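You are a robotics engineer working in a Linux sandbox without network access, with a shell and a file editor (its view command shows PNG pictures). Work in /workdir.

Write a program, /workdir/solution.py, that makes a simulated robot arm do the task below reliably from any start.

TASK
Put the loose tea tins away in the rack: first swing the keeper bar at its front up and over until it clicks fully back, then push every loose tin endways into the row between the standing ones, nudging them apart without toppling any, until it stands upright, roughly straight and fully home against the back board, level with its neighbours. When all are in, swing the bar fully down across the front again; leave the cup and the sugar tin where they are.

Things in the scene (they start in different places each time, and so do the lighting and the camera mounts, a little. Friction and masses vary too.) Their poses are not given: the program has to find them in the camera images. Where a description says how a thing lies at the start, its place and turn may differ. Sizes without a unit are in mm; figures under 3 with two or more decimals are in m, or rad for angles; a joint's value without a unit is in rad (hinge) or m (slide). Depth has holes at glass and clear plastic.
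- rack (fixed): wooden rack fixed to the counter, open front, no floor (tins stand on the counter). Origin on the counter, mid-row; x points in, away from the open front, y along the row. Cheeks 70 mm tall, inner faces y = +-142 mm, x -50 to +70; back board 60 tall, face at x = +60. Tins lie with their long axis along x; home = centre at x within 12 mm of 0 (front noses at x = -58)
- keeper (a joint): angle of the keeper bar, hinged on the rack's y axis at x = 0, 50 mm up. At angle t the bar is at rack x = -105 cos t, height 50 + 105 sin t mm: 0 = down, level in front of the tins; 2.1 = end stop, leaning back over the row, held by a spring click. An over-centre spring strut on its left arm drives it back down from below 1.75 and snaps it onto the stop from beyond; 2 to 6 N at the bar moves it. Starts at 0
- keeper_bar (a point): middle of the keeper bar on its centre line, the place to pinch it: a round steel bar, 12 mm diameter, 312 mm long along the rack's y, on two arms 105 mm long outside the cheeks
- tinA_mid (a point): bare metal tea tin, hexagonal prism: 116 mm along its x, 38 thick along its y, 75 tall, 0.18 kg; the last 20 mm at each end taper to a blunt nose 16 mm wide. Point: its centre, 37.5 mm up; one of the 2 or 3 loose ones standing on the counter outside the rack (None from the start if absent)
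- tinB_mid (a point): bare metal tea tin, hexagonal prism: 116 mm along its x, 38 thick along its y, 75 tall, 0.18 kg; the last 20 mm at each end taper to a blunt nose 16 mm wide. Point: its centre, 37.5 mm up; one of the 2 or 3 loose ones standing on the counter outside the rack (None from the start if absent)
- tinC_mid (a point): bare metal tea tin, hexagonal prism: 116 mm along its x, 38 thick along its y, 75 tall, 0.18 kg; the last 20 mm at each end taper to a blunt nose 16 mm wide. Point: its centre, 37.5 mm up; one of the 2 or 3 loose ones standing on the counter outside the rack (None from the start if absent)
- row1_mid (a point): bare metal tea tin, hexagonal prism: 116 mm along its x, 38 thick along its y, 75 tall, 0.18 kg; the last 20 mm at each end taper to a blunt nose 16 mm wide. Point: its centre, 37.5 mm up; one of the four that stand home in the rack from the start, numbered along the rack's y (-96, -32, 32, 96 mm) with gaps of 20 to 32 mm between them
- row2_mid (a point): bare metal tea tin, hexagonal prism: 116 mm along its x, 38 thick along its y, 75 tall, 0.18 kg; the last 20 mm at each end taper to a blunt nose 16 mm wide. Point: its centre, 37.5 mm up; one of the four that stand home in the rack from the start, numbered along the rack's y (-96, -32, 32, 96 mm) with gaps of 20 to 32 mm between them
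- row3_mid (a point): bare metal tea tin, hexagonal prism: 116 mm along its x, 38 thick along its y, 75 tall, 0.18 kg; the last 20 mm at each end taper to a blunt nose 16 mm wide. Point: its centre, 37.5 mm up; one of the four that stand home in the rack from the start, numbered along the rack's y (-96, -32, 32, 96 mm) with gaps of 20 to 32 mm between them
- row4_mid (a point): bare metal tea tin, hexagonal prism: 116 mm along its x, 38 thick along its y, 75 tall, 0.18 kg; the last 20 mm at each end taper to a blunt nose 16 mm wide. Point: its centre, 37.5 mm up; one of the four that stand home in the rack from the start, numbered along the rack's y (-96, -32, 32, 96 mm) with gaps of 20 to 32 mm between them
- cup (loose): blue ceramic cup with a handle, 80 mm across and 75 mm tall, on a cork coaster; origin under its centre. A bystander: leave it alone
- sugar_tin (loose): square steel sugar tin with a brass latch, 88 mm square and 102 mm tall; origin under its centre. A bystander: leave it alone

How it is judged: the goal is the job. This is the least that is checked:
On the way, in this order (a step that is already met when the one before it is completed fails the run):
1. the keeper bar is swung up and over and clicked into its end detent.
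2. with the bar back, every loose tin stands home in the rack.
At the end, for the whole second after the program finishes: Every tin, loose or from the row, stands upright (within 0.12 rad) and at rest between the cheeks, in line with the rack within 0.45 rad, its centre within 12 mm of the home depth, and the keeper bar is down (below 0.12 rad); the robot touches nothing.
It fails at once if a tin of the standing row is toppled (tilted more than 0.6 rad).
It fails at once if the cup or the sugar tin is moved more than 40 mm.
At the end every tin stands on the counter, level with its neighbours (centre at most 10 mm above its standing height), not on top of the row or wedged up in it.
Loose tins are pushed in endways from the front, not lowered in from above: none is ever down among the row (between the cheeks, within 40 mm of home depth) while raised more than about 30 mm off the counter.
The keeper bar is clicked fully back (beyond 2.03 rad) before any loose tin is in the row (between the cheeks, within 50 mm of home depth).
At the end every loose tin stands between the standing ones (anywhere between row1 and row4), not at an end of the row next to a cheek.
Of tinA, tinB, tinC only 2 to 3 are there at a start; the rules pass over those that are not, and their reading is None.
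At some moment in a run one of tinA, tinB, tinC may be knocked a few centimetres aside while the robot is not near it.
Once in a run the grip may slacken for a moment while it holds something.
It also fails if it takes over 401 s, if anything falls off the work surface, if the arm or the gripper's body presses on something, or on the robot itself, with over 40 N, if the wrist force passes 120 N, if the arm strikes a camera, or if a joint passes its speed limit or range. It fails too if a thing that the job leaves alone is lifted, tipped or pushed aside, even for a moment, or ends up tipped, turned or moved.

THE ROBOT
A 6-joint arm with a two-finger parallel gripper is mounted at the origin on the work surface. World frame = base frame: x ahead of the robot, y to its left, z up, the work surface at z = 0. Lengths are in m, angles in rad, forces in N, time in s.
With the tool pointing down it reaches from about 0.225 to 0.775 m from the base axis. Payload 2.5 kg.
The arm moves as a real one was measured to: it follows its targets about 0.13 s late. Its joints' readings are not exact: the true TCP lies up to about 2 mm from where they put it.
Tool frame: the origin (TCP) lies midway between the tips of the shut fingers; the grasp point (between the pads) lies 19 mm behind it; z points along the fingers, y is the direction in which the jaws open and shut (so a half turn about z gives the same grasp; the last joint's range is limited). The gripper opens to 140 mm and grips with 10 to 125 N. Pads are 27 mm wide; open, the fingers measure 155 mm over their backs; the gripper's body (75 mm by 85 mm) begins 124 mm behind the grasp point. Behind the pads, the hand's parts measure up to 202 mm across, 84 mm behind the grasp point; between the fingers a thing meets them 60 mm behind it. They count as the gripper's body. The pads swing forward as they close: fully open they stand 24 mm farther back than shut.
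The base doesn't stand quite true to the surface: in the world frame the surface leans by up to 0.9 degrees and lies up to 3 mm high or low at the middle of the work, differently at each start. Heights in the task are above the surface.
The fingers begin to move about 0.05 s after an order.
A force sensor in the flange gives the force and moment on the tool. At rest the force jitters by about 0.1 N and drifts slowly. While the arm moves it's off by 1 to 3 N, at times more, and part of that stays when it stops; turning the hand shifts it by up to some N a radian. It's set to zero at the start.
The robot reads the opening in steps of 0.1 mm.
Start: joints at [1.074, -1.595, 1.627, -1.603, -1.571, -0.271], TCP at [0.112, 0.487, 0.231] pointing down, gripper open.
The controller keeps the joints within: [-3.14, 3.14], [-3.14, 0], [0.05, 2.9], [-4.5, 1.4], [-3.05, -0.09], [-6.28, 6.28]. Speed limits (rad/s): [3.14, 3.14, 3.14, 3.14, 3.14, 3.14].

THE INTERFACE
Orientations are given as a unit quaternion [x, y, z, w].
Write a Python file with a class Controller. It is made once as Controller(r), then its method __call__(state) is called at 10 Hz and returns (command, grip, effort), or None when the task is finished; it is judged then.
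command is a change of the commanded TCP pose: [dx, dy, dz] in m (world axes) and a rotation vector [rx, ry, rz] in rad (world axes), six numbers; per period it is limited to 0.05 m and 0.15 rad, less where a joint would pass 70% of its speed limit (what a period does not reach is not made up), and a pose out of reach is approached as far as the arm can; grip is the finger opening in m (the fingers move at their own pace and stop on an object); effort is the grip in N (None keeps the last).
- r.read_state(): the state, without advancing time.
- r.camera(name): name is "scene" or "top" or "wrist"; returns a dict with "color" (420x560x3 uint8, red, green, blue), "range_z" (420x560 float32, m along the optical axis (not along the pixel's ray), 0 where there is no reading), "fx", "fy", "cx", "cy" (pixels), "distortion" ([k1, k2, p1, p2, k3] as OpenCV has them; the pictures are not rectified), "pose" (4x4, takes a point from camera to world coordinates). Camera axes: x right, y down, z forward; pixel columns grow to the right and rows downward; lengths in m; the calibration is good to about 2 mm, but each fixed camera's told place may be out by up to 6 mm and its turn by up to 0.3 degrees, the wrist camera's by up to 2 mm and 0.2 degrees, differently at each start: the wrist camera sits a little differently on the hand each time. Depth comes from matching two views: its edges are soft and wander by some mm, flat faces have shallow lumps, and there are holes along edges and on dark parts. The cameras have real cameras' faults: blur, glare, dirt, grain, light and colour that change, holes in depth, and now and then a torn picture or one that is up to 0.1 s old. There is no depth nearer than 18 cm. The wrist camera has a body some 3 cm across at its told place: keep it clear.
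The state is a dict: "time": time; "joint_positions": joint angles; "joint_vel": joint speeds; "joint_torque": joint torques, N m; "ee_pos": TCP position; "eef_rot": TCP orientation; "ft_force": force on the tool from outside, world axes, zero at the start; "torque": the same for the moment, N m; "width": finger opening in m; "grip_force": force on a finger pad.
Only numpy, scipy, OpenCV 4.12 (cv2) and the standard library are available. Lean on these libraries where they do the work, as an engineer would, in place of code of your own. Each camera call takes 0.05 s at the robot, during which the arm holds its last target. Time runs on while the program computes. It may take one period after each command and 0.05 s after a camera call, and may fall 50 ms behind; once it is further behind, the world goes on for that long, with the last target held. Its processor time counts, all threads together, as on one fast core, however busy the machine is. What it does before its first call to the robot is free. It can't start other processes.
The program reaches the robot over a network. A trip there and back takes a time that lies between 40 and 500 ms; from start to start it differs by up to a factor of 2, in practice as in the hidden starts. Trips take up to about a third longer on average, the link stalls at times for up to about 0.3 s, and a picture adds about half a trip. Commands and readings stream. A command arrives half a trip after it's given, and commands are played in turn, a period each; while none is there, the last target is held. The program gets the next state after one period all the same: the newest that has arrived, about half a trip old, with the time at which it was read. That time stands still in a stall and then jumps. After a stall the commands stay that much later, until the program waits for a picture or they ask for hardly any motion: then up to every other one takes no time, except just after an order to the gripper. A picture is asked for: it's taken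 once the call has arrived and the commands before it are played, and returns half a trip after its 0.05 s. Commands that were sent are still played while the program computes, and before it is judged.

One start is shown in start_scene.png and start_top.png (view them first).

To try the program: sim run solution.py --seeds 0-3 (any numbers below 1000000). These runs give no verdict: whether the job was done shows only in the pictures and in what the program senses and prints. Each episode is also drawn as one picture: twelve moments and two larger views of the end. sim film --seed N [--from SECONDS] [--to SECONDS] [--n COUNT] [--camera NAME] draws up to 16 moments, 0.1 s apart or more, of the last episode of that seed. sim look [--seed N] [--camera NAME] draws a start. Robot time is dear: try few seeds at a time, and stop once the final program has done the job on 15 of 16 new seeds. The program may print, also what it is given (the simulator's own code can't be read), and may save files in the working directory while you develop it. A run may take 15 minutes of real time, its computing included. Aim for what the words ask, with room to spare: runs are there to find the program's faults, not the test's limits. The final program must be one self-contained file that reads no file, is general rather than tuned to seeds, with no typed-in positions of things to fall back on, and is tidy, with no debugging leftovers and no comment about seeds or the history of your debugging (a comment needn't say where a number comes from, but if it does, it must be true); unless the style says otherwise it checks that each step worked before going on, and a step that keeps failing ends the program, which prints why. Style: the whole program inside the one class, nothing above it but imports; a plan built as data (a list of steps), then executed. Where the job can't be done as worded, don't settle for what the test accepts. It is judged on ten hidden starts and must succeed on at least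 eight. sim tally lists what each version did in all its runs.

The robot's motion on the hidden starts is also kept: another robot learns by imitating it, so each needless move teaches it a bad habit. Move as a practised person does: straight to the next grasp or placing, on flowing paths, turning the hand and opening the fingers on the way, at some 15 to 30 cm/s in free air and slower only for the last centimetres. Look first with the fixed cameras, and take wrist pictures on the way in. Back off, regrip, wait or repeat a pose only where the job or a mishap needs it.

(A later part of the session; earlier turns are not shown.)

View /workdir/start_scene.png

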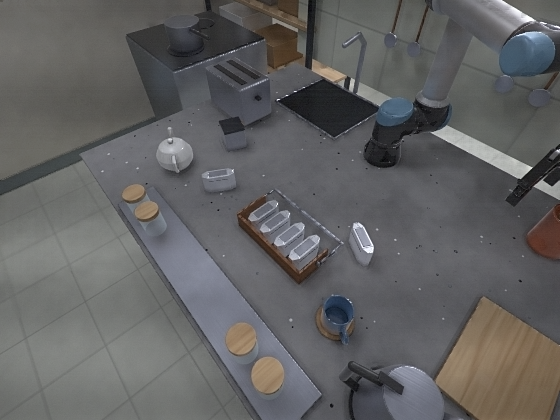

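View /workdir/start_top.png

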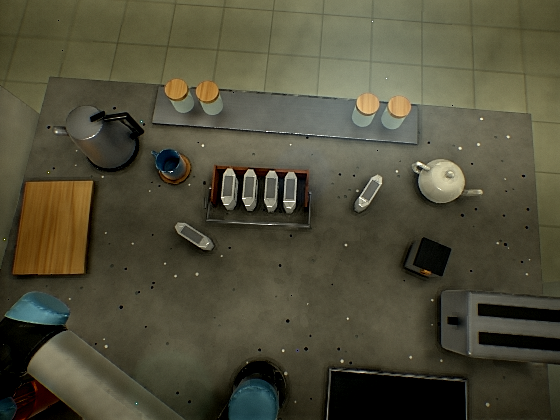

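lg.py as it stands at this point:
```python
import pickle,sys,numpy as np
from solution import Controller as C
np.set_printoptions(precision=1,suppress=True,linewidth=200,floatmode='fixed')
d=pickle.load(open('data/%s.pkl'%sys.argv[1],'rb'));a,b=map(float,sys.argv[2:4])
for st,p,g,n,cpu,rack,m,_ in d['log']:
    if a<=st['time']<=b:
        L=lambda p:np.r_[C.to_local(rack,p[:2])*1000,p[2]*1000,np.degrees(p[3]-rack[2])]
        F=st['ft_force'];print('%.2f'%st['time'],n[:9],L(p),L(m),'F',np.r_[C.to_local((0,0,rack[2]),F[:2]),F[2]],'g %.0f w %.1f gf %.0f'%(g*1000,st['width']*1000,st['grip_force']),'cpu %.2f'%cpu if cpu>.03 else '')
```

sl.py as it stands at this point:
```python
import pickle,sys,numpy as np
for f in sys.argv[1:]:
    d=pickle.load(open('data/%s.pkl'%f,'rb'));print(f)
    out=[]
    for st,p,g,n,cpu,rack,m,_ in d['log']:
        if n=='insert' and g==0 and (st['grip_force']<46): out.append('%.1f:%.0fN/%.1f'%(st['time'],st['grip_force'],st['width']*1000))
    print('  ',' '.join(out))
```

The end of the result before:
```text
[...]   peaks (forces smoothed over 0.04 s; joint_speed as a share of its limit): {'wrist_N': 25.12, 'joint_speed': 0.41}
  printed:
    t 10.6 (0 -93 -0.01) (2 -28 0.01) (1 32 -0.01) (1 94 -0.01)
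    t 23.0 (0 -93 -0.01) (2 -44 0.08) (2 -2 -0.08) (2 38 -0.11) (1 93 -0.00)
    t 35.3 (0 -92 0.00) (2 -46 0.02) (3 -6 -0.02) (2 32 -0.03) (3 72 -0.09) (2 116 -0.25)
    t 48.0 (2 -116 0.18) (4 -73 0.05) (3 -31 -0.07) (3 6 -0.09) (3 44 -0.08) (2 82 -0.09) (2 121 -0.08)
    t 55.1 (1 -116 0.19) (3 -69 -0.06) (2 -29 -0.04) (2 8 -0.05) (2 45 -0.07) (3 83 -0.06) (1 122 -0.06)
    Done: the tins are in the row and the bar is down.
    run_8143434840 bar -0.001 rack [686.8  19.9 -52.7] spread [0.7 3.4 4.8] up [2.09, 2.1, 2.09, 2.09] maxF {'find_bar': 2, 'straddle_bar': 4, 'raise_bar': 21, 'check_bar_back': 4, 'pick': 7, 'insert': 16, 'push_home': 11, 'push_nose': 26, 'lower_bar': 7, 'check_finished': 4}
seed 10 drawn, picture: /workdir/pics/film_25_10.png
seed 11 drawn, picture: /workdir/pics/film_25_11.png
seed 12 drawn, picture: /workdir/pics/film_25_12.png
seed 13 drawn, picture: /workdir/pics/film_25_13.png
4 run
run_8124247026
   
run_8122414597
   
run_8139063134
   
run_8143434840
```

```bash
cd /workdir; cat sl.py; python3 - <<'E'
import pickle,re
for f in re.findall(r'run_\d+',open('out.txt').read()):
    d=pickle.load(open('data/%s.pkl'%f,'rb'))
    print(f,sorted((round(l[0]['grip_force'],1),round(l[0]['time'],1)) for l in d['log'] if l[3]=='insert' and l[2]==0)[:4])
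E
python3 lg.py run_8122414597 5.3 7.4 | cut -c1-130; python3 lg.py run_8143434840 5.5 7.2 | cut -c1-130
```

```bash
cd /workdir; cat solution.py
```

```text
import pickle,sys,numpy as np
for f in sys.argv[1:]:
    d=pickle.load(open('data/%s.pkl'%f,'rb'));print(f)
    out=[]
    for st,p,g,n,cpu,rack,m,_ in d['log']:
        if n=='insert' and g==0 and (st['grip_force']<46): out.append('%.1f:%.0fN/%.1f'%(st['time'],st['grip_force'],st['width']*1000))
    print('  ',' '.join(out))
run_8124247026 [(49.4, 16.1), (49.4, 16.2), (49.4, 16.4), (49.4, 16.4)]
run_8122414597 [(49.7, 15.3), (49.7, 15.4), (49.7, 15.5), (49.7, 15.6)]
run_8139063134 [(49.3, 30.2), (49.3, 30.3), (49.3, 30.4), (49.3, 30.5)]
run_8143434840 [(49.1, 15.7), (49.1, 15.8), (49.1, 15.9), (49.1, 16.0)]
5.36 straddle_ [-105.0   -0.0   14.6   90.0] [-105.1    0.6   56.4   90.0] F [ 0.3 -0.3 -0.1] g 32 w 32.0 gf 0 
5.45 straddle_ [-105.0   -0.0   12.0   90.0] [-104.9    0.1   45.3   90.0] F [ 0.4 -0.2  0.4] g 32 w 32.0 gf 0 
5.57 raise_bar [-105.0   -0.0   12.0   90.0] [-104.9   -0.0   31.9   90.0] F [0.8 0.0 0.1] g 32 w 32.0 gf 0 
5.65 raise_bar [-105.0   -0.0   12.0   90.0] [-105.1    0.0   24.3   90.0] F [ 0.3  0.4 -0.3] g 0 w 32.0 gf 0 
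5.76 raise_bar [-105.0   -0.0   12.0   90.0] [-105.1    0.0   16.7   90.0] F [ 0.6 -1.4 -0.2] g 0 w 32.0 gf 0 
5.86 raise_bar [-105.0   -0.0   12.0   90.0] [-105.1    0.0   13.1   90.0] F [ 0.7 -0.9  0.3] g 0 w 32.0 gf 0 
5.96 raise_bar [-105.0   -0.0   12.0   90.0] [-105.1    0.0   12.1   90.0] F [ 0.5 -0.6  0.4] g 0 w 22.1 gf 0 
6.07 raise_bar [-105.0    0.0   14.9   90.0] [-106.6   -0.0   11.8   90.0] F [-21.4   0.5  20.2] g 0 w 11.5 gf 16 
6.17 raise_bar [-104.4    0.0   23.5   90.0] [-106.6   -0.0   11.8   90.0] F [-20.9   0.5  19.7] g 0 w 11.5 gf 16 
6.25 raise_bar [-102.1    0.0   37.0   90.0] [-106.6   -0.0   11.8   90.0] F [-21.0   0.7  19.7] g 0 w 11.5 gf 16 
6.33 raise_bar [-98.2   0.0  51.2  90.0] [-106.6   -0.0   11.9   90.0] F [-17.8  -0.4  11.1] g 0 w 11.5 gf 15 
6.46 raise_bar [-93.0   0.0  64.9  90.0] [-106.8    0.1   14.5   90.0] F [-10.8  -2.2  -5.1] g 15 w 11.5 gf 15 
6.56 raise_bar [-86.5  -0.0  78.1  90.0] [-106.3    0.1   22.1   90.0] F [-13.9  -1.5  -3.5] g 15 w 11.3 gf 15 
6.66 raise_bar [-78.6  -0.0  90.4  90.0] [-104.6    0.1   33.9   90.0] F [-19.8  -1.2  -1.4] g 15 w 11.3 gf 15 
6.72 raise_bar [-69.3  -0.0 101.9  90.0] [-102.2    0.1   43.0   90.0] F [-1.6  0.2 -4.0] g 15 w 13.4 gf 1 
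6.86 raise_bar [-58.5  -0.0 111.7  90.0] [-94.3  -0.0  62.0  90.0] F [-5.8  0.0 -1.7] g 15 w 15.0 gf 3 
6.96 raise_bar [-46.3   0.0 119.8  90.0] [-87.6   0.0  75.3  90.0] F [-1.6 -0.4 -2.7] g 15 w 15.0 gf 2 
7.04 raise_bar [-33.1  -0.0 126.2  90.0] [-81.3  -0.0  85.8  90.0] F [-3.0  0.4 -2.7] g 15 w 15.0 gf 2 
7.16 raise_bar [-19.0   0.0 130.2  90.0] [-70.8  -0.0  99.3  90.0] F [-4.6 -0.1 -2.3] g 15 w 15.0 gf 2 
7.25 raise_bar [ -4.4   0.0 131.9  90.0] [-61.2  -0.0 108.6  90.0] F [-2.6  0.5 -2.2] g 15 w 15.0 gf 2 
7.36 raise_bar [ 10.3   0.0 131.4  90.0] [-48.4  -0.0 117.8  90.0] F [-3.4  0.1 -4.0] g 15 w 15.0 gf 2 
5.58 raise_bar [-105.0   -0.0   13.0   90.0] [-104.9    0.0   34.0   90.0] F [ 1.1 -0.0  0.8] g 32 w 32.0 gf 0 
5.66 raise_bar [-105.0   -0.0   13.0   90.0] [-105.0    0.0   25.2   90.0] F [-0.5  0.6 -0.9] g 0 w 32.0 gf 0 
5.76 raise_bar [-105.0   -0.0   13.0   90.0] [-105.1    0.0   17.5   90.0] F [ 1.1 -0.1 -0.9] g 0 w 32.0 gf 0 
5.87 raise_bar [-105.0   -0.0   13.0   90.0] [-105.2    0.0   13.8   90.0] F [0.4 0.4 0.3] g 0 w 32.0 gf 0 
5.97 raise_bar [-105.0   -0.0   13.0   90.0] [-105.1    0.0   13.1   90.0] F [-0.2  0.4  0.5] g 0 w 15.9 gf 0 
6.08 raise_bar [-105.0   -0.0   15.9   90.0] [-106.3    0.0   13.0   90.0] F [-16.1  -0.4  13.9] g 0 w 11.5 gf 15 
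6.17 raise_bar [-104.4   -0.0   24.5   90.0] [-106.3    0.0   13.0   90.0] F [-16.0  -0.2  13.9] g 0 w 11.5 gf 15 
6.26 raise_bar [-102.1   -0.0   38.1   90.0] [-106.3    0.0   13.0   90.0] F [-16.2  -0.1  13.6] g 0 w 11.5 gf 15 
6.37 raise_bar [-98.2   0.0  52.2  90.0] [-106.5    0.0   13.3   90.0] F [-8.1 -1.1 -3.7] g 0 w 11.3 gf 15 
6.47 raise_bar [-93.0   0.0  66.0  90.0] [-106.4    0.1   17.0   90.0] F [-7.8 -0.9 -5.4] g 15 w 11.3 gf 15 
6.58 raise_bar [-86.5   0.0  79.1  90.0] [-105.7    0.1   25.8   90.0] F [-11.3  -1.1  -3.9] g 15 w 11.3 gf 15 
6.66 raise_bar [-78.6   0.0  91.5  90.0] [-104.0    0.1   36.1   90.0] F [-15.4  -1.3  -2.4] g 15 w 11.3 gf 15 
6.78 raise_bar [-69.3  -0.0 102.9  90.0] [-98.3   0.1  52.7  90.0] F [-6.2 -0.8 -2.4] g 15 w 15.0 gf 3 
6.78 raise_bar [-58.5  -0.0 112.8  90.0] [-97.9   0.1  53.9  90.0] F [-5.2 -0.9 -1.9] g 15 w 15.0 gf 3 
6.95 raise_bar [-46.3   0.0 120.9  90.0] [-87.6   0.0  76.4  90.0] F [-3.9  0.4 -3.4] g 15 w 15.0 gf 2 
7.07 raise_bar [-33.1  -0.0 127.3  90.0] [-80.5   0.0  88.3  90.0] F [-2.6 -1.4 -2.9] g 15 w 15.0 gf 1 
7.17 raise_bar [-19.0   0.0 131.3  90.0] [-73.7   0.1  97.3  90.0] F [-3.9 -0.3 -2.2] g 15 w 15.0 gf 2
```

```text
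import cv2
import numpy as np
from scipy import ndimage
from scipy.optimize import isotonic_regression, least_squares
from scipy.spatial.transform import Rotation


class Controller:
    """Opens the keeper bar, pushes the loose tea tins into the row and shuts the bar.

    Everything is worked out in the counter frame (the world frame, tilted onto the
    counter). Things have poses (x, y, yaw); the hand always points down and has poses
    (x, y, z, yaw). Steps are generators that yield one command per period.
    """

    class Failed(Exception):
        """A step did not work; the message says why."""

    PERIOD = 0.1
    TRIES = 3

    # Tins
    TIN_HALF_LENGTH = 0.058
    TIN_HALF_WIDTH = 0.019
    NOSE_HALF_WIDTH = 0.008
    TAPER = 0.020
    TIN_HEIGHT = 0.075

    # Rack
    ROW_START = (-0.096, -0.032, 0.032, 0.096)
    CHEEK_Y = 0.142
    BOARD_X = 0.060
    HOME_X = -0.005         # a tin whose centre is further out than this gets another push
    RACK_BOXES = (((0.060, -0.152, 0.0), (0.070, 0.152, 0.060)),
                  ((-0.050, 0.142, 0.0), (0.070, 0.152, 0.070)),
                  ((-0.050, -0.152, 0.0), (0.070, -0.142, 0.070)))
    HINGE_Z = 0.050
    BAR_ARM = 0.105
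    BAR_RADIUS = 0.006
    BAR_STOP = 2.1

    # Hand
    PAD_HALF_WIDTH = 0.0135
    PAD_THICKNESS = 0.0075
    BAR_OPENING, BAR_LOOSE, BAR_EFFORT, BAR_DEPTH = 0.032, 0.015, 15.0, 0.034
    TIN_OPENING, TIN_EFFORT = 0.050, 50.0   # a jammed tin slips before the wrist is overloaded
    RELEASE_OPENING, PUSH_OPENING = 0.046, 0.006
    GRASP_BACK = 0.030      # a tin is held this far behind its centre...
    GRASP_Z = 0.038         # ...with the fingertips this far above its base
    HOVER_Z = 0.170         # clears the raised bar, and the wrist camera sees the whole row
    TIN_VIEW_Z = 0.155
    CARRY_LIFT = 0.010
    LOW, TALL = 0.020, 0.115    # heights from which things are in the way of tin and knuckles

    # Rack x of the TCP while a tin goes in: lining up, nose before the row, letting go
    LANE_X, MOUTH_X, RELEASE_X = -0.210, -0.158, -0.075

    # Motion
    FAST, CARRY, SWING, NEAR, SLOW = 0.28, 0.22, 0.15, 0.12, 0.07
    ACCELERATION = 0.6
    METRIC = np.array([1.0, 1.0, 1.0, 0.21])    # a radian of yaw counts as 0.21 m of path

    def __init__(self, r):
        self.r = r
        self.state = None
        self.rays = {}
        self.tilt, self.origin = Rotation.identity(), np.zeros(3)
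        self.pose = None                # commanded hand pose, counter frame
        self.sent = None                # commanded position and rotation, world frame
        self.grip, self.effort = self.BAR_OPENING, self.BAR_EFFORT
        self.rack, self.rack_floor, self.bar_angle = None, 0.0, 0.0
        self.row = []                   # poses of the tins in the row, in order of rack y
        self.in_row_from_start = [True] * len(self.ROW_START)   # one flag for each of them
        self.open_gaps = []             # gaps still to be filled, numbered along rack y
        self.loose = {}                 # poses of the tins still outside, by number
        self.clutter = None             # points on everything else that stands on the counter
        self.top_error = np.zeros(2)    # how far the top camera misplaces things
        self.program = self.execute()

    def __call__(self, state):
        self.state = state
        return next(self.program, None)

    # ------------------------------------------------------------------ the plan

    def make_plan(self):
        """The job as a list of stages; a stage is a list of steps and is retried whole.

        The nearest tin goes first. Of three it takes the middle gap, so that the others
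        have a solid row to slide along; they take the outer gaps, each on its own side.
        """
        front = self.to_counter(self.rack, (self.LANE_X, 0.0))
        order = sorted(self.loose, key=lambda n: np.linalg.norm(self.loose[n][:2] - front))
        right, left = sorted(order[-2:], key=lambda n: self.in_rack(self.loose[n])[1])
        gaps = [{right: 0, left: 2}.get(n, 1) for n in order]
        self.open_gaps = list(gaps)

        plan = [("find the bar", [(self.find_bar,)]),
                ("swing the bar back", [(self.straddle_bar,), (self.raise_bar,), (self.check_bar_back,)])]
        for n, gap in zip(order, gaps):
            plan += [(f"put tin {n + 1} into the row",
                      [(self.pick, n, gap), (self.insert, n, gap), (self.push_home, n, gap)]),
                     ("level the row", [(self.inspect,), (self.level_row,)])]
        plan.append(("swing the bar down",
                     [(self.level_row,), (self.straddle_bar,), (self.lower_bar,), (self.check_finished,)]))
        return plan

    def execute(self):
        try:
            self.survey()
            for name, steps in self.make_plan():
                yield from self.run_stage(name, steps)
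            print("Done: the tins are in the row and the bar is down.")
        except self.Failed as why:
            print(f"Stopped: {why}")

    def run_stage(self, name, steps):
        for attempt in range(1, self.TRIES + 1):
            try:
                for action, *args in steps:
                    yield from action(*args)
                return
            except self.Failed as why:
                print(f"Try {attempt} to {name} failed at {self.state['time']:.1f} s: {why}")
                yield from self.recover()
        raise self.Failed(f"could not {name} in {self.TRIES} tries")

    # ------------------------------------------------------------------ the bar

    def bar_pose(self, angle, depth):
        """Hand pose with the middle of the bar, at this keeper angle, this deep between the fingers."""
        turn = np.copysign(np.pi / 2, self.pose[3] - self.rack[2])
        z = self.HINGE_Z + self.BAR_ARM * np.sin(angle) - depth
        return self.at_rack(-self.BAR_ARM * np.cos(angle), 0.0, z, turn)

    def find_bar(self):
        """Stop above the bar, where the wrist camera sees it and a cheek, and refine the rack."""
        self.grip, self.effort = self.BAR_OPENING, self.BAR_EFFORT
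        yield from self.move([(self.at_rack(-self.BAR_ARM, 0.055, self.HOVER_Z, np.pi / 2), self.FAST)])
        view = yield from self.wrist_view()
        from_top = self.rack
        self.fit_rack(view, leeway=0.025)
        self.top_error += from_top[:2] - self.rack[:2]
        self.clutter[:, :2] -= from_top[:2] - self.rack[:2]

    def straddle_bar(self):
        self.grip, self.effort = self.BAR_OPENING, self.BAR_EFFORT
        pose = self.bar_pose(self.bar_angle, self.BAR_DEPTH)
        yield from self.move([(self.raised(pose, self.BAR_DEPTH + 0.028), self.FAST), (pose, self.NEAR)],
                             blend=0.02, limit=20.0)

    def raise_bar(self):
        """Lift the bar in a pinch, then ease the fingers and guide it over.

        Pinched all the way, the turning bar would roll along one pad and jam against its
        hinge. Held loosely, by a hand that climbs a little faster than it, it slides freely.
        """
        yield from self.close_on(2 * self.BAR_RADIUS, "the bar")
        angles = np.linspace(self.bar_angle, self.BAR_STOP - 0.05, 80)
        climb = np.interp(angles, (0.0, 0.3, 0.9, 1.3), (0.0, 0.001, 0.012, 0.015))
        arc = np.array([self.bar_pose(a, self.BAR_DEPTH - c) for a, c in zip(angles, climb)])
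        ease_z = self.bar_pose(0.42, self.BAR_DEPTH)[2]
        for command in self.follow(arc, np.full(len(arc), self.SWING), limit=45.0, holding="the bar"):
            yield command
            if self.pose[2] > ease_z - self.SWING * self.PERIOD:
                self.grip = self.BAR_LOOSE
        yield from self.open_to(self.BAR_OPENING)

    def lower_bar(self):
        """Guide the bar down between loosely shut fingers; its spring keeps it on the front one."""
        yield from self.hold(1)
        self.grip = self.BAR_LOOSE
        yield from self.hold(1)
        arc = np.array([self.bar_pose(a, self.BAR_DEPTH) for a in np.linspace(self.bar_angle, 0.05, 80)])
        yield from self.follow(arc, np.full(len(arc), self.SWING), limit=45.0)
        yield from self.open_to(self.BAR_OPENING)

    def check_bar_back(self):
        yield from self.move([(self.hovering(self.pose), self.FAST), (self.row_view_pose(), self.FAST)], blend=0.015)
        yield from self.inspect()
        if self.bar_angle != self.BAR_STOP:
            raise self.Failed("the bar is not on its stop")

    def check_finished(self):
        """Rise to where the wrist camera sees both the lowered bar and the whole row."""
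        yield from self.move([(self.raised(self.pose, 0.07), self.FAST),
                              (self.at_rack(-self.BAR_ARM, 0.0, self.HOVER_Z), self.FAST)])
        view = yield from self.wrist_view()
        angle = self.measure_bar(view)
        if angle is None or angle > 0.08:
            raise self.Failed("the bar is not down")
        self.fit_row(view)
        if any(x < self.HOME_X or abs(yaw) > 0.4 for x, _, yaw in map(self.in_rack, self.row)):
            raise self.Failed("a tin is not straight and home")

    # ------------------------------------------------------------------ the tins

    def pick(self, n, gap):
        """Look at the tin on the way in, again if it has moved, and grip it near one end."""
        self.grip, self.effort = self.TIN_OPENING, self.TIN_EFFORT
        for _ in range(self.TRIES):
            expected = self.loose[n][:2]
            grasp = self.choose_grasp(n, gap)
            yield from self.move([(self.raised(self.ahead(grasp, -0.025), self.TIN_VIEW_Z - self.GRASP_Z), self.FAST)])
            view = yield from self.wrist_view()
            found = self.find_tins(view, expected, 0.15, cell=0.003, least=0.4)
            if not found:
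                raise self.Failed("the tin is not where it was seen")
            self.loose[n] = self.fit_tin(view, min(found, key=lambda t: np.linalg.norm(t[:2] - expected)))
            if np.linalg.norm(self.loose[n][:2] - expected) < 0.025:
                break
        grasp = self.grasp_pose(self.loose[n], grasp[3])
        grasp[2] += self.floor_at(view, grasp[:2])
        yield from self.move([(self.raised(grasp, 0.07), self.FAST), (grasp, self.NEAR)], blend=0.025, limit=20.0)
        yield from self.close_on(2 * self.TIN_HALF_WIDTH, "the tin")

    def insert(self, n, gap):
        """Carry the tin to its gap and push it in as far as the fingers can follow."""
        lane, mouth, release = self.lane(gap)
        _, route, blend = self.plan_carry(n, self.pose, lane, mouth)
        points = [(p, self.CARRY) for p in route] + [(mouth, self.NEAR), (release, self.SLOW)]
        try:
            yield from self.move(points, blend=blend, limit=28.0, holding="the tin")
        except self.Failed:
            yield from self.set_down(n)
            raise
        self.loose[n] = self.ahead(self.pose, self.GRASP_BACK)[[0, 1, 3]]
        yield from self.open_to(self.RELEASE_OPENING)

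    def set_down(self, n):
        """After a mishap: draw a tin that is still held out of the row and stand it on the counter."""
        yield from self.hold(4)
        x, y = self.to_local(self.rack, self.pose[:2])
        if self.state["width"] > self.TIN_HALF_WIDTH:
            if x > self.MOUTH_X and abs(y) < self.CHEEK_Y:
                yield from self.move([(self.at_rack(self.MOUTH_X, y, self.GRASP_Z + 0.002), self.SLOW)])
            down = np.r_[self.pose[:2], self.rack_floor + self.GRASP_Z + 0.002, self.pose[3]]
            yield from self.move([(down, self.SLOW)], limit=15.0)
        self.loose[n] = self.ahead(self.pose, self.GRASP_BACK)[[0, 1, 3]]

    def push_home(self, n, gap):
        """Slide the fingers off the tin, shut them and push its nose the rest of the way."""
        y = self.to_local(self.rack, self.pose[:2])[1]
        x = self.RELEASE_X + self.GRASP_BACK - self.TIN_HALF_LENGTH - self.PAD_HALF_WIDTH - 0.007
        yield from self.move([(self.at_rack(x, y, self.GRASP_Z), self.NEAR)])
        self.grip, self.effort = self.PUSH_OPENING, 10.0
        if not (yield from self.wait_for(lambda: self.state["width"] < self.PUSH_OPENING + 0.006, 2.0)):
            raise self.Failed("the tin did not go in with the fingers")
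        self.in_row_from_start.insert(self.row_index(gap), False)
        self.open_gaps.remove(gap)
        del self.loose[n]
        yield from self.push_nose(y)

    def push_nose(self, y):
        """Push the nose before the fingers until the tin meets the back board, then rise over the row."""
        x = self.BOARD_X - 2 * self.TIN_HALF_LENGTH - self.PAD_HALF_WIDTH + 0.001
        try:
            yield from self.move([(self.at_rack(x - 0.008, y, self.GRASP_Z), self.SLOW),
                                  (self.at_rack(x, y, self.GRASP_Z), self.SLOW / 2)], limit=45.0)
        except self.Failed as why:
            print(f"A push was cut short: {why}")
        yield from self.hold(1)
        back = self.ahead(self.pose, -0.010)
        yield from self.move([(back, self.NEAR), (self.raised(back, 0.07), self.FAST),
                              (self.row_view_pose(), self.FAST)])

    def level_row(self):
        """Push home any tin that stands out of the row, with the bar out of the way."""
        for pushes in range(self.TRIES + 1):
            tin = min(map(self.in_rack, self.row), key=lambda t: t[0])
            if tin[0] > self.HOME_X:
                return
            if pushes == self.TRIES:
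                raise self.Failed("a tin still stands out of the row")
            if self.bar_angle != self.BAR_STOP:
                for step in (self.straddle_bar, self.raise_bar, self.check_bar_back):
                    yield from step()
            x, y = self.to_counter(tin, (-self.TIN_HALF_LENGTH, 0.0))
            behind = self.at_rack(x - self.PAD_HALF_WIDTH - 0.010, y, self.GRASP_Z)
            self.grip = self.PUSH_OPENING
            yield from self.move([(self.raised(behind, 0.07), self.FAST), (behind, self.NEAR)], limit=20.0)
            yield from self.push_nose(y)
            yield from self.inspect()

    def recover(self):
        """Let go, rise clear and look at everything again."""
        if self.state["width"] < self.TIN_OPENING:
            yield from self.open_to(self.state["width"] + 0.012)
        yield from self.move([(self.hovering(self.pose), self.NEAR), (self.row_view_pose(), self.FAST)], blend=0.015)
        yield from self.inspect()
        if self.loose:
            self.track_loose("scene", 0.3)

    # ------------------------------------------------------------------ planning

    def row_index(self, gap):
        """Index in the row of the first tin beyond this gap."""
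        return int(np.flatnonzero(self.in_row_from_start)[gap + 1])

    def pack(self, wanted):
        """The places along the row nearest to the wanted ones at which tins have room."""
        offsets = np.arange(len(wanted)) * (2 * self.TIN_HALF_WIDTH + 0.0005)
        end = self.CHEEK_Y - self.TIN_HALF_WIDTH - 0.005
< truncated lines 304-536 >
...      half = int((max(offsets) + self.TIN_HALF_LENGTH + 0.02) / cell)
        grid = (np.indices((2 * half + 1,) * 2).reshape(2, -1).T - half) * cell
        scores = []
        for yaw in yaws:
            local = self.to_local((0.0, 0.0, yaw), grid)
            distance = np.min([self.tin_distance((0.0, y, 0.0), local) for y in offsets], axis=0)
            inside, ring = distance < -0.002, (distance > 0.003) & (distance < 0.014)
            kernel = (inside / inside.sum() - ring / ring.sum()).reshape(2 * half + 1, -1) / 2
            scores.append(cv2.filter2D(evidence, -1, kernel, borderType=cv2.BORDER_CONSTANT))
        score, which = np.max(scores, axis=0), np.argmax(scores, axis=0)
        peaks = np.argwhere((score > least) & (score == ndimage.maximum_filter(score, int(0.06 / cell) | 1)))
        return [np.array([edges[0][i], edges[1][j], yaws[which[i, j]]])
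                for i, j in sorted(peaks, key=lambda p: -score[tuple(p)])]

    def find_tins(self, view, centre, reach, cell=0.005, least=0.68):
        """Rough poses of the upright tins outside the row."""
        tins = self.match(view, centre, reach, cell, [0.0], np.radians(np.arange(0, 180, 12)), least)
        return [t for t in tins if (abs(self.in_rack(t)[:2]) > (0.04, self.CHEEK_Y)).any() and self.stands(view, t)]

    def stands(self, view, tin):
        """Whether the view shows a tin top within this outline."""
        near = (abs(view["cut"] - tin[:2]) < self.TIN_HALF_LENGTH).all(axis=1)
        labels = view["label"][near][self.tin_distance(tin, view["cut"][near]) < -0.003]
        return len(labels) >= 20 and labels.mean() > 0.3

    def find_loose(self, view):
        return [self.fit_tin(view, t) for t in self.find_tins(view, np.array([0.4, 0.0]), 0.72)]

    def find_rack(self, view):
        """Place the rack by the four tins that stand in it; it opens towards the robot."""
        found = self.match(view, np.array([0.5, 0.0]), 0.5, 0.005, self.ROW_START,
                           np.radians(np.arange(-45, 46, 5)), 0.45)
        if not found:
            return False
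        centres = np.array([self.fit_tin(view, np.r_[self.to_counter(found[0], (0.0, y)), found[0][2]])[:2]
                            for y in self.ROW_START])
        along = np.polyfit(self.ROW_START, centres, 1)[0]
        self.rack = np.r_[centres.mean(axis=0), np.arctan2(-along[0], along[1])]
        return True

    def map_clutter(self, view):
        points = view["points"]
        keep = (points[:, 2] > self.LOW) & (points[:, 2] < 0.3)
        keep &= np.linalg.norm(points[:, :2] - self.pose[:2], axis=1) > 0.13
        keep &= (abs(self.to_local(self.rack, points[:, :2]) + (0.02, 0.0)) > (0.12, 0.19)).any(axis=1)
        for tin in self.loose.values():
            keep &= (self.tin_distance(tin, view["cut"]) > 0.012) | (points[:, 2] > self.TIN_HEIGHT + 0.012)
            keep &= self.tin_distance(tin, points[:, :2]) > 0.010
        self.clutter = points[keep]

    def fit_tin(self, view, guess, others=()):
        """Move a tin's outline until it holds the tin-top pixels and none that look past it."""
        near = (abs(view["cut"] - guess[:2]) < 0.085).all(axis=1) & (view["label"] != 0)
        cut, label = view["cut"][near], view["label"][near]
        keep = abs(self.tin_distance(guess, cut)) < 0.012
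        cut, label = cut[keep], label[keep]
        for other in others:
            keep = (label < 0) | (self.tin_distance(other, cut) > 0.001)
            cut, label = cut[keep], label[keep]
        stride = len(cut) // 2500 + 1
        cut, label = cut[::stride], label[::stride]

        def misfit(shift):
            wrong = label * self.tin_distance(guess + shift * (0.001, 0.001, 0.02), cut) * 1000
            return np.r_[np.logaddexp(0.0, 2 * wrong) / 2, 0.1 * shift]

        shift = least_squares(misfit, np.zeros(3), loss="cauchy", f_scale=2.0, xtol=1e-2, ftol=1e-3).x
        return guess + shift * (0.001, 0.001, 0.02)

    def place_row(self, view):
        """Rough poses of the row's tins: the places, a tin's width apart or more, that cover most tin top."""
        cell, pitch = 0.002, 18
        x, y = self.to_local(self.rack, view["cut"]).T
        places = np.arange(-self.CHEEK_Y, self.CHEEK_Y, cell)
        outline = np.interp(-x, (self.TIN_HALF_LENGTH - self.TAPER, self.TIN_HALF_LENGTH),
                            (self.TIN_HALF_WIDTH, self.NOSE_HALF_WIDTH), right=0.0)
        first, last = (np.searchsorted(places, y + side * outline) for side in (-1, 1))
        cover = np.cumsum(np.bincount(first, view["label"], len(places) + 1)
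                          - np.bincount(last, view["label"], len(places) + 1))[:-1]
        cover[abs(places) > self.CHEEK_Y - self.TIN_HALF_WIDTH + cell] = -np.inf
        totals = [cover]
        for _ in self.in_row_from_start[1:]:
            totals.append(cover + np.r_[np.full(pitch, -np.inf), np.maximum.accumulate(totals[-1])[:-pitch]])
        row, end = [], len(places)
        for total in reversed(totals):
            best = int(np.argmax(total[:end]))
            row.insert(0, np.r_[self.to_counter(self.rack, (0.0, places[best])), self.rack[2]])
            end = best - pitch + 1
        return row

    def fit_row(self, view):
        near = (abs(self.to_local(self.rack, view["cut"])) < (0.14, self.CHEEK_Y - 0.001)).all(axis=1)
        view = {key: view[key][near][::2] for key in ("cut", "label")}
        outside = [t for t in self.loose.values() if self.in_rack(t)[0] > -0.13]
        for tin in outside:
            view["label"] = np.where(self.tin_distance(tin, view["cut"]) < 0.002, 0, view["label"])
        row = self.place_row(view)
        for _ in range(10):
            before = np.array(row)
            for i in range(len(row)):
                row[i] = self.fit_tin(view, row[i], row[max(i - 1, 0):i] + row[i + 1:i + 2])
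            if abs((np.array(row) - before) * (1.0, 1.0, 0.05)).max() < 0.002:
                break
        spacing = np.diff([self.in_rack(tin)[1] for tin in row])
        if spacing.min() < 1.6 * self.TIN_HALF_WIDTH or not all(self.stands(view, tin) for tin in row):
            raise self.Failed("a tin of the row is not seen standing")
        self.row = row

    def fit_rack(self, view, leeway):
        """Fit the back board, the cheeks and the bar, at its known angle, to the wrist camera's points."""
        bar = (-self.BAR_ARM * np.cos(self.bar_angle), self.HINGE_Z + self.BAR_ARM * np.sin(self.bar_angle))

        def distance(rack, points):
            local = np.c_[self.to_local(rack, points[:, :2]), points[:, 2]]
            parts = []
            for low, high in self.RACK_BOXES:
                beyond = np.maximum(low - local, local - high)
                parts.append(np.linalg.norm(np.maximum(beyond, 0.0), axis=1) + np.minimum(beyond.max(axis=1), 0.0))
            parts.append(np.hypot(local[:, 0] - bar[0], local[:, 2] - bar[1]) - self.BAR_RADIUS)
            return np.min(parts, axis=0)

        points = view["points"]
        points = points[(points[:, 2] > 0.015) & (abs(points[:, 2] - self.TIN_HEIGHT) > 0.003)][::3]
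        rack = self.rack
        for band in (0.014, 0.003):
            near = points[distance(rack, points) < band]
            if len(near) < 300:
                raise self.Failed("the wrist camera does not see the rack")
            x, y = self.to_local(rack, near[:, :2]).T
            among_tins = (x > -0.09) & (x < self.BOARD_X - 0.002) & (abs(y) < self.CHEEK_Y - 0.003)
            near = near[~among_tins | (near[:, 2] > self.TIN_HEIGHT + 0.01)]
            near = near[::len(near) // 1500 + 1]
            scale = np.array([0.001, 0.001, 0.01])
            fit = least_squares(lambda s: np.r_[1000 * distance(rack + s * scale, near), 0.1 * s], np.zeros(3),
                                loss="cauchy", f_scale=band * 200, xtol=1e-2, ftol=1e-4)
            rack = rack + fit.x * scale
        if np.linalg.norm((rack - self.rack) * (1.0, 1.0, 0.15)) > leeway:
            raise self.Failed("the wrist picture does not agree with where the rack was seen")
        self.rack = rack
        self.rack_floor = self.floor_at(view, self.to_counter(rack, (-0.05, 0.0)))

    def measure_bar(self, view):
        """The keeper angle, from the points that lie on the circle the bar travels; None if unseen."""
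        x, y = self.to_local(self.rack, view["points"][:, :2]).T
        z = view["points"][:, 2] - self.HINGE_Z
        angle = np.arctan2(z, -x)
        on_bar = (abs(np.hypot(x, z) - self.BAR_ARM) < 0.009) & (abs(y) < 0.13) & (angle > -0.2) & (angle < 2.3)
        if on_bar.sum() < 300:
            return None
        x, z = x[on_bar][::4], z[on_bar][::4]

        def misfit(a):
            return 1000 * (np.hypot(x + self.BAR_ARM * np.cos(a), z - self.BAR_ARM * np.sin(a)) - self.BAR_RADIUS)

        start = np.arctan2(np.median(z) - self.BAR_RADIUS, -np.median(x))
        return least_squares(misfit, [start], loss="soft_l1", xtol=1e-3).x[0]

    # ------------------------------------------------------------------ frames

    @staticmethod
    def to_counter(frame, xy):
        c, s = np.cos(frame[2]), np.sin(frame[2])
        return np.asarray(xy) @ np.array([[c, s], [-s, c]]) + np.asarray(frame[:2])

    @staticmethod
    def to_local(frame, xy):
        c, s = np.cos(frame[2]), np.sin(frame[2])
        return (np.asarray(xy) - np.asarray(frame[:2])) @ np.array([[c, -s], [s, c]])

    def in_rack(self, tin):
        return np.r_[self.to_local(self.rack, tin[:2]), tin[2] - self.rack[2]]

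    def at_rack(self, x, y, z, turn=0.0):
        return np.r_[self.to_counter(self.rack, (x, y)), self.rack_floor + z, self.rack[2] + turn]

    @staticmethod
    def raised(pose, height):
        return pose + (0.0, 0.0, height, 0.0)

    def hovering(self, pose):
        return np.r_[pose[:2], self.rack_floor + self.HOVER_Z, pose[3]]

    @staticmethod
    def ahead(pose, distance):
        return pose + (distance * np.cos(pose[3]), distance * np.sin(pose[3]), 0.0, 0.0)

    def measured_pose(self):
        position = self.tilt.inv().apply(self.state["ee_pos"] - self.origin)
        ahead = (self.tilt.inv() * Rotation.from_quat(self.state["eef_rot"])).apply([1.0, 0.0, 0.0])
        yaw = np.arctan2(ahead[1], ahead[0])
        if self.pose is not None:
            yaw = self.pose[3] + (yaw - self.pose[3] + np.pi) % (2 * np.pi) - np.pi
        return np.r_[position, yaw]

    def lag(self):
        return np.linalg.norm((self.measured_pose() - self.pose) * self.METRIC)

    # ------------------------------------------------------------------ moving

    def command(self, pose):
        position = self.tilt.apply(pose[:3]) + self.origin
        rotation = self.tilt * Rotation.from_euler("xz", [np.pi, pose[3]])
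        change = np.r_[position - self.sent[0], (rotation * self.sent[1].inv()).as_rotvec()]
        self.pose, self.sent = np.array(pose), (position, rotation)
        return change, self.grip, self.effort

    def rebase(self):
        """Take the resting arm's pose as the commanded one."""
        self.pose = self.measured_pose()
        self.sent = (np.array(self.state["ee_pos"]), Rotation.from_quat(self.state["eef_rot"]))

    def hold(self, periods):
        for _ in range(periods):
            yield self.command(self.pose)

    def wait_for(self, condition, timeout):
        for _ in range(int(timeout / self.PERIOD)):
            if condition():
                return True
            yield self.command(self.pose)
        return condition()

    def close_on(self, width, what):
        yield from self.hold(1)
        self.grip = 0.0
        gripping = yield from self.wait_for(
            lambda: self.state["grip_force"] > 0.4 * self.effort and self.state["width"] < width + 0.004, 2.0)
        if not gripping or self.state["width"] < width - 0.005:
            raise self.Failed(f"the fingers did not close on {what}")

    def open_to(self, width):
        yield from self.hold(1)
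        self.grip = width
        yield from self.hold(2)

    def rounded(self, poses, blend, count):
        """The straight pieces and rounded corners, in turn, of the path through these poses."""
        u = np.linspace(0.0, 1.0, 2 * count).reshape(-1, *[1] * poses[0].ndim)
        pieces, leave = [], poses[0]
        for before, corner, after in zip(poses, poses[1:], poses[2:]):
            legs = np.array([before - corner, after - corner])
            lengths = np.linalg.norm(legs * self.METRIC, axis=-1, keepdims=True)
            enter, onward = corner + legs * np.minimum(0.5, blend / (lengths + 1e-9))
            pieces += [np.linspace(leave, enter, count),
                       (1 - u) ** 2 * enter + 2 * u * (1 - u) * corner + u ** 2 * onward]
            leave = onward
        return pieces + [np.linspace(leave, poses[-1], count)]

    def move(self, points, blend=0.03, **guards):
        """Move through (pose, speed on the way there) points, rounding the corners."""
        pieces = self.rounded([self.pose] + [pose for pose, _ in points], blend, 60)
        speeds = [np.linspace(points[i // 2][1], points[(i + 1) // 2][1], len(piece))
                  for i, piece in enumerate(pieces)]
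        yield from self.follow(np.vstack(pieces), np.concatenate(speeds), **guards)

    def follow(self, path, speeds, limit=None, holding=None):
        """Run along a dense path from rest to rest; stop if pressed or if the grasp is lost."""
        distinct = np.r_[True, np.linalg.norm(np.diff(path, axis=0) * self.METRIC, axis=1) > 1e-7]
        path, speeds = path[distinct], speeds[distinct]
        if len(path) < 3:
            return
        legs = np.diff(path, axis=0) * self.METRIC
        lengths = np.linalg.norm(legs, axis=1)
        bend = np.linalg.norm(np.diff(legs / lengths[:, None], axis=0), axis=1) * 2 / (lengths[1:] + lengths[:-1])
        squared = np.r_[0.0, np.minimum(speeds[1:-1] ** 2, 1.5 * self.ACCELERATION / (bend + 1e-9)), 0.0]
        budget = 2 * self.ACCELERATION * np.r_[0.0, np.cumsum(lengths)]
        squared = np.minimum(np.minimum.accumulate(squared - budget) + budget,
                             np.minimum.accumulate((squared + budget)[::-1])[::-1] - budget)
        speed = np.sqrt(np.maximum(squared, 0.0))
        times = np.r_[0.0, np.cumsum(2 * lengths / (speed[1:] + speed[:-1]))]
        force, width = np.array(self.state["ft_force"]), self.state["width"]
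        for t in np.linspace(0.0, times[-1], int(np.ceil(times[-1] / self.PERIOD)) + 1)[1:]:
            yield self.command([np.interp(t, times, column) for column in path.T])
            if holding and self.state["width"] < width - 0.007:
                raise self.Failed(f"{holding} slipped out of the fingers")
            if limit and np.linalg.norm(self.state["ft_force"] - force) > limit:
                yield self.command(self.pose + np.clip(self.measured_pose() - self.pose, -0.04, 0.04))
                raise self.Failed(f"the hand met more than {limit:.0f} N")
```

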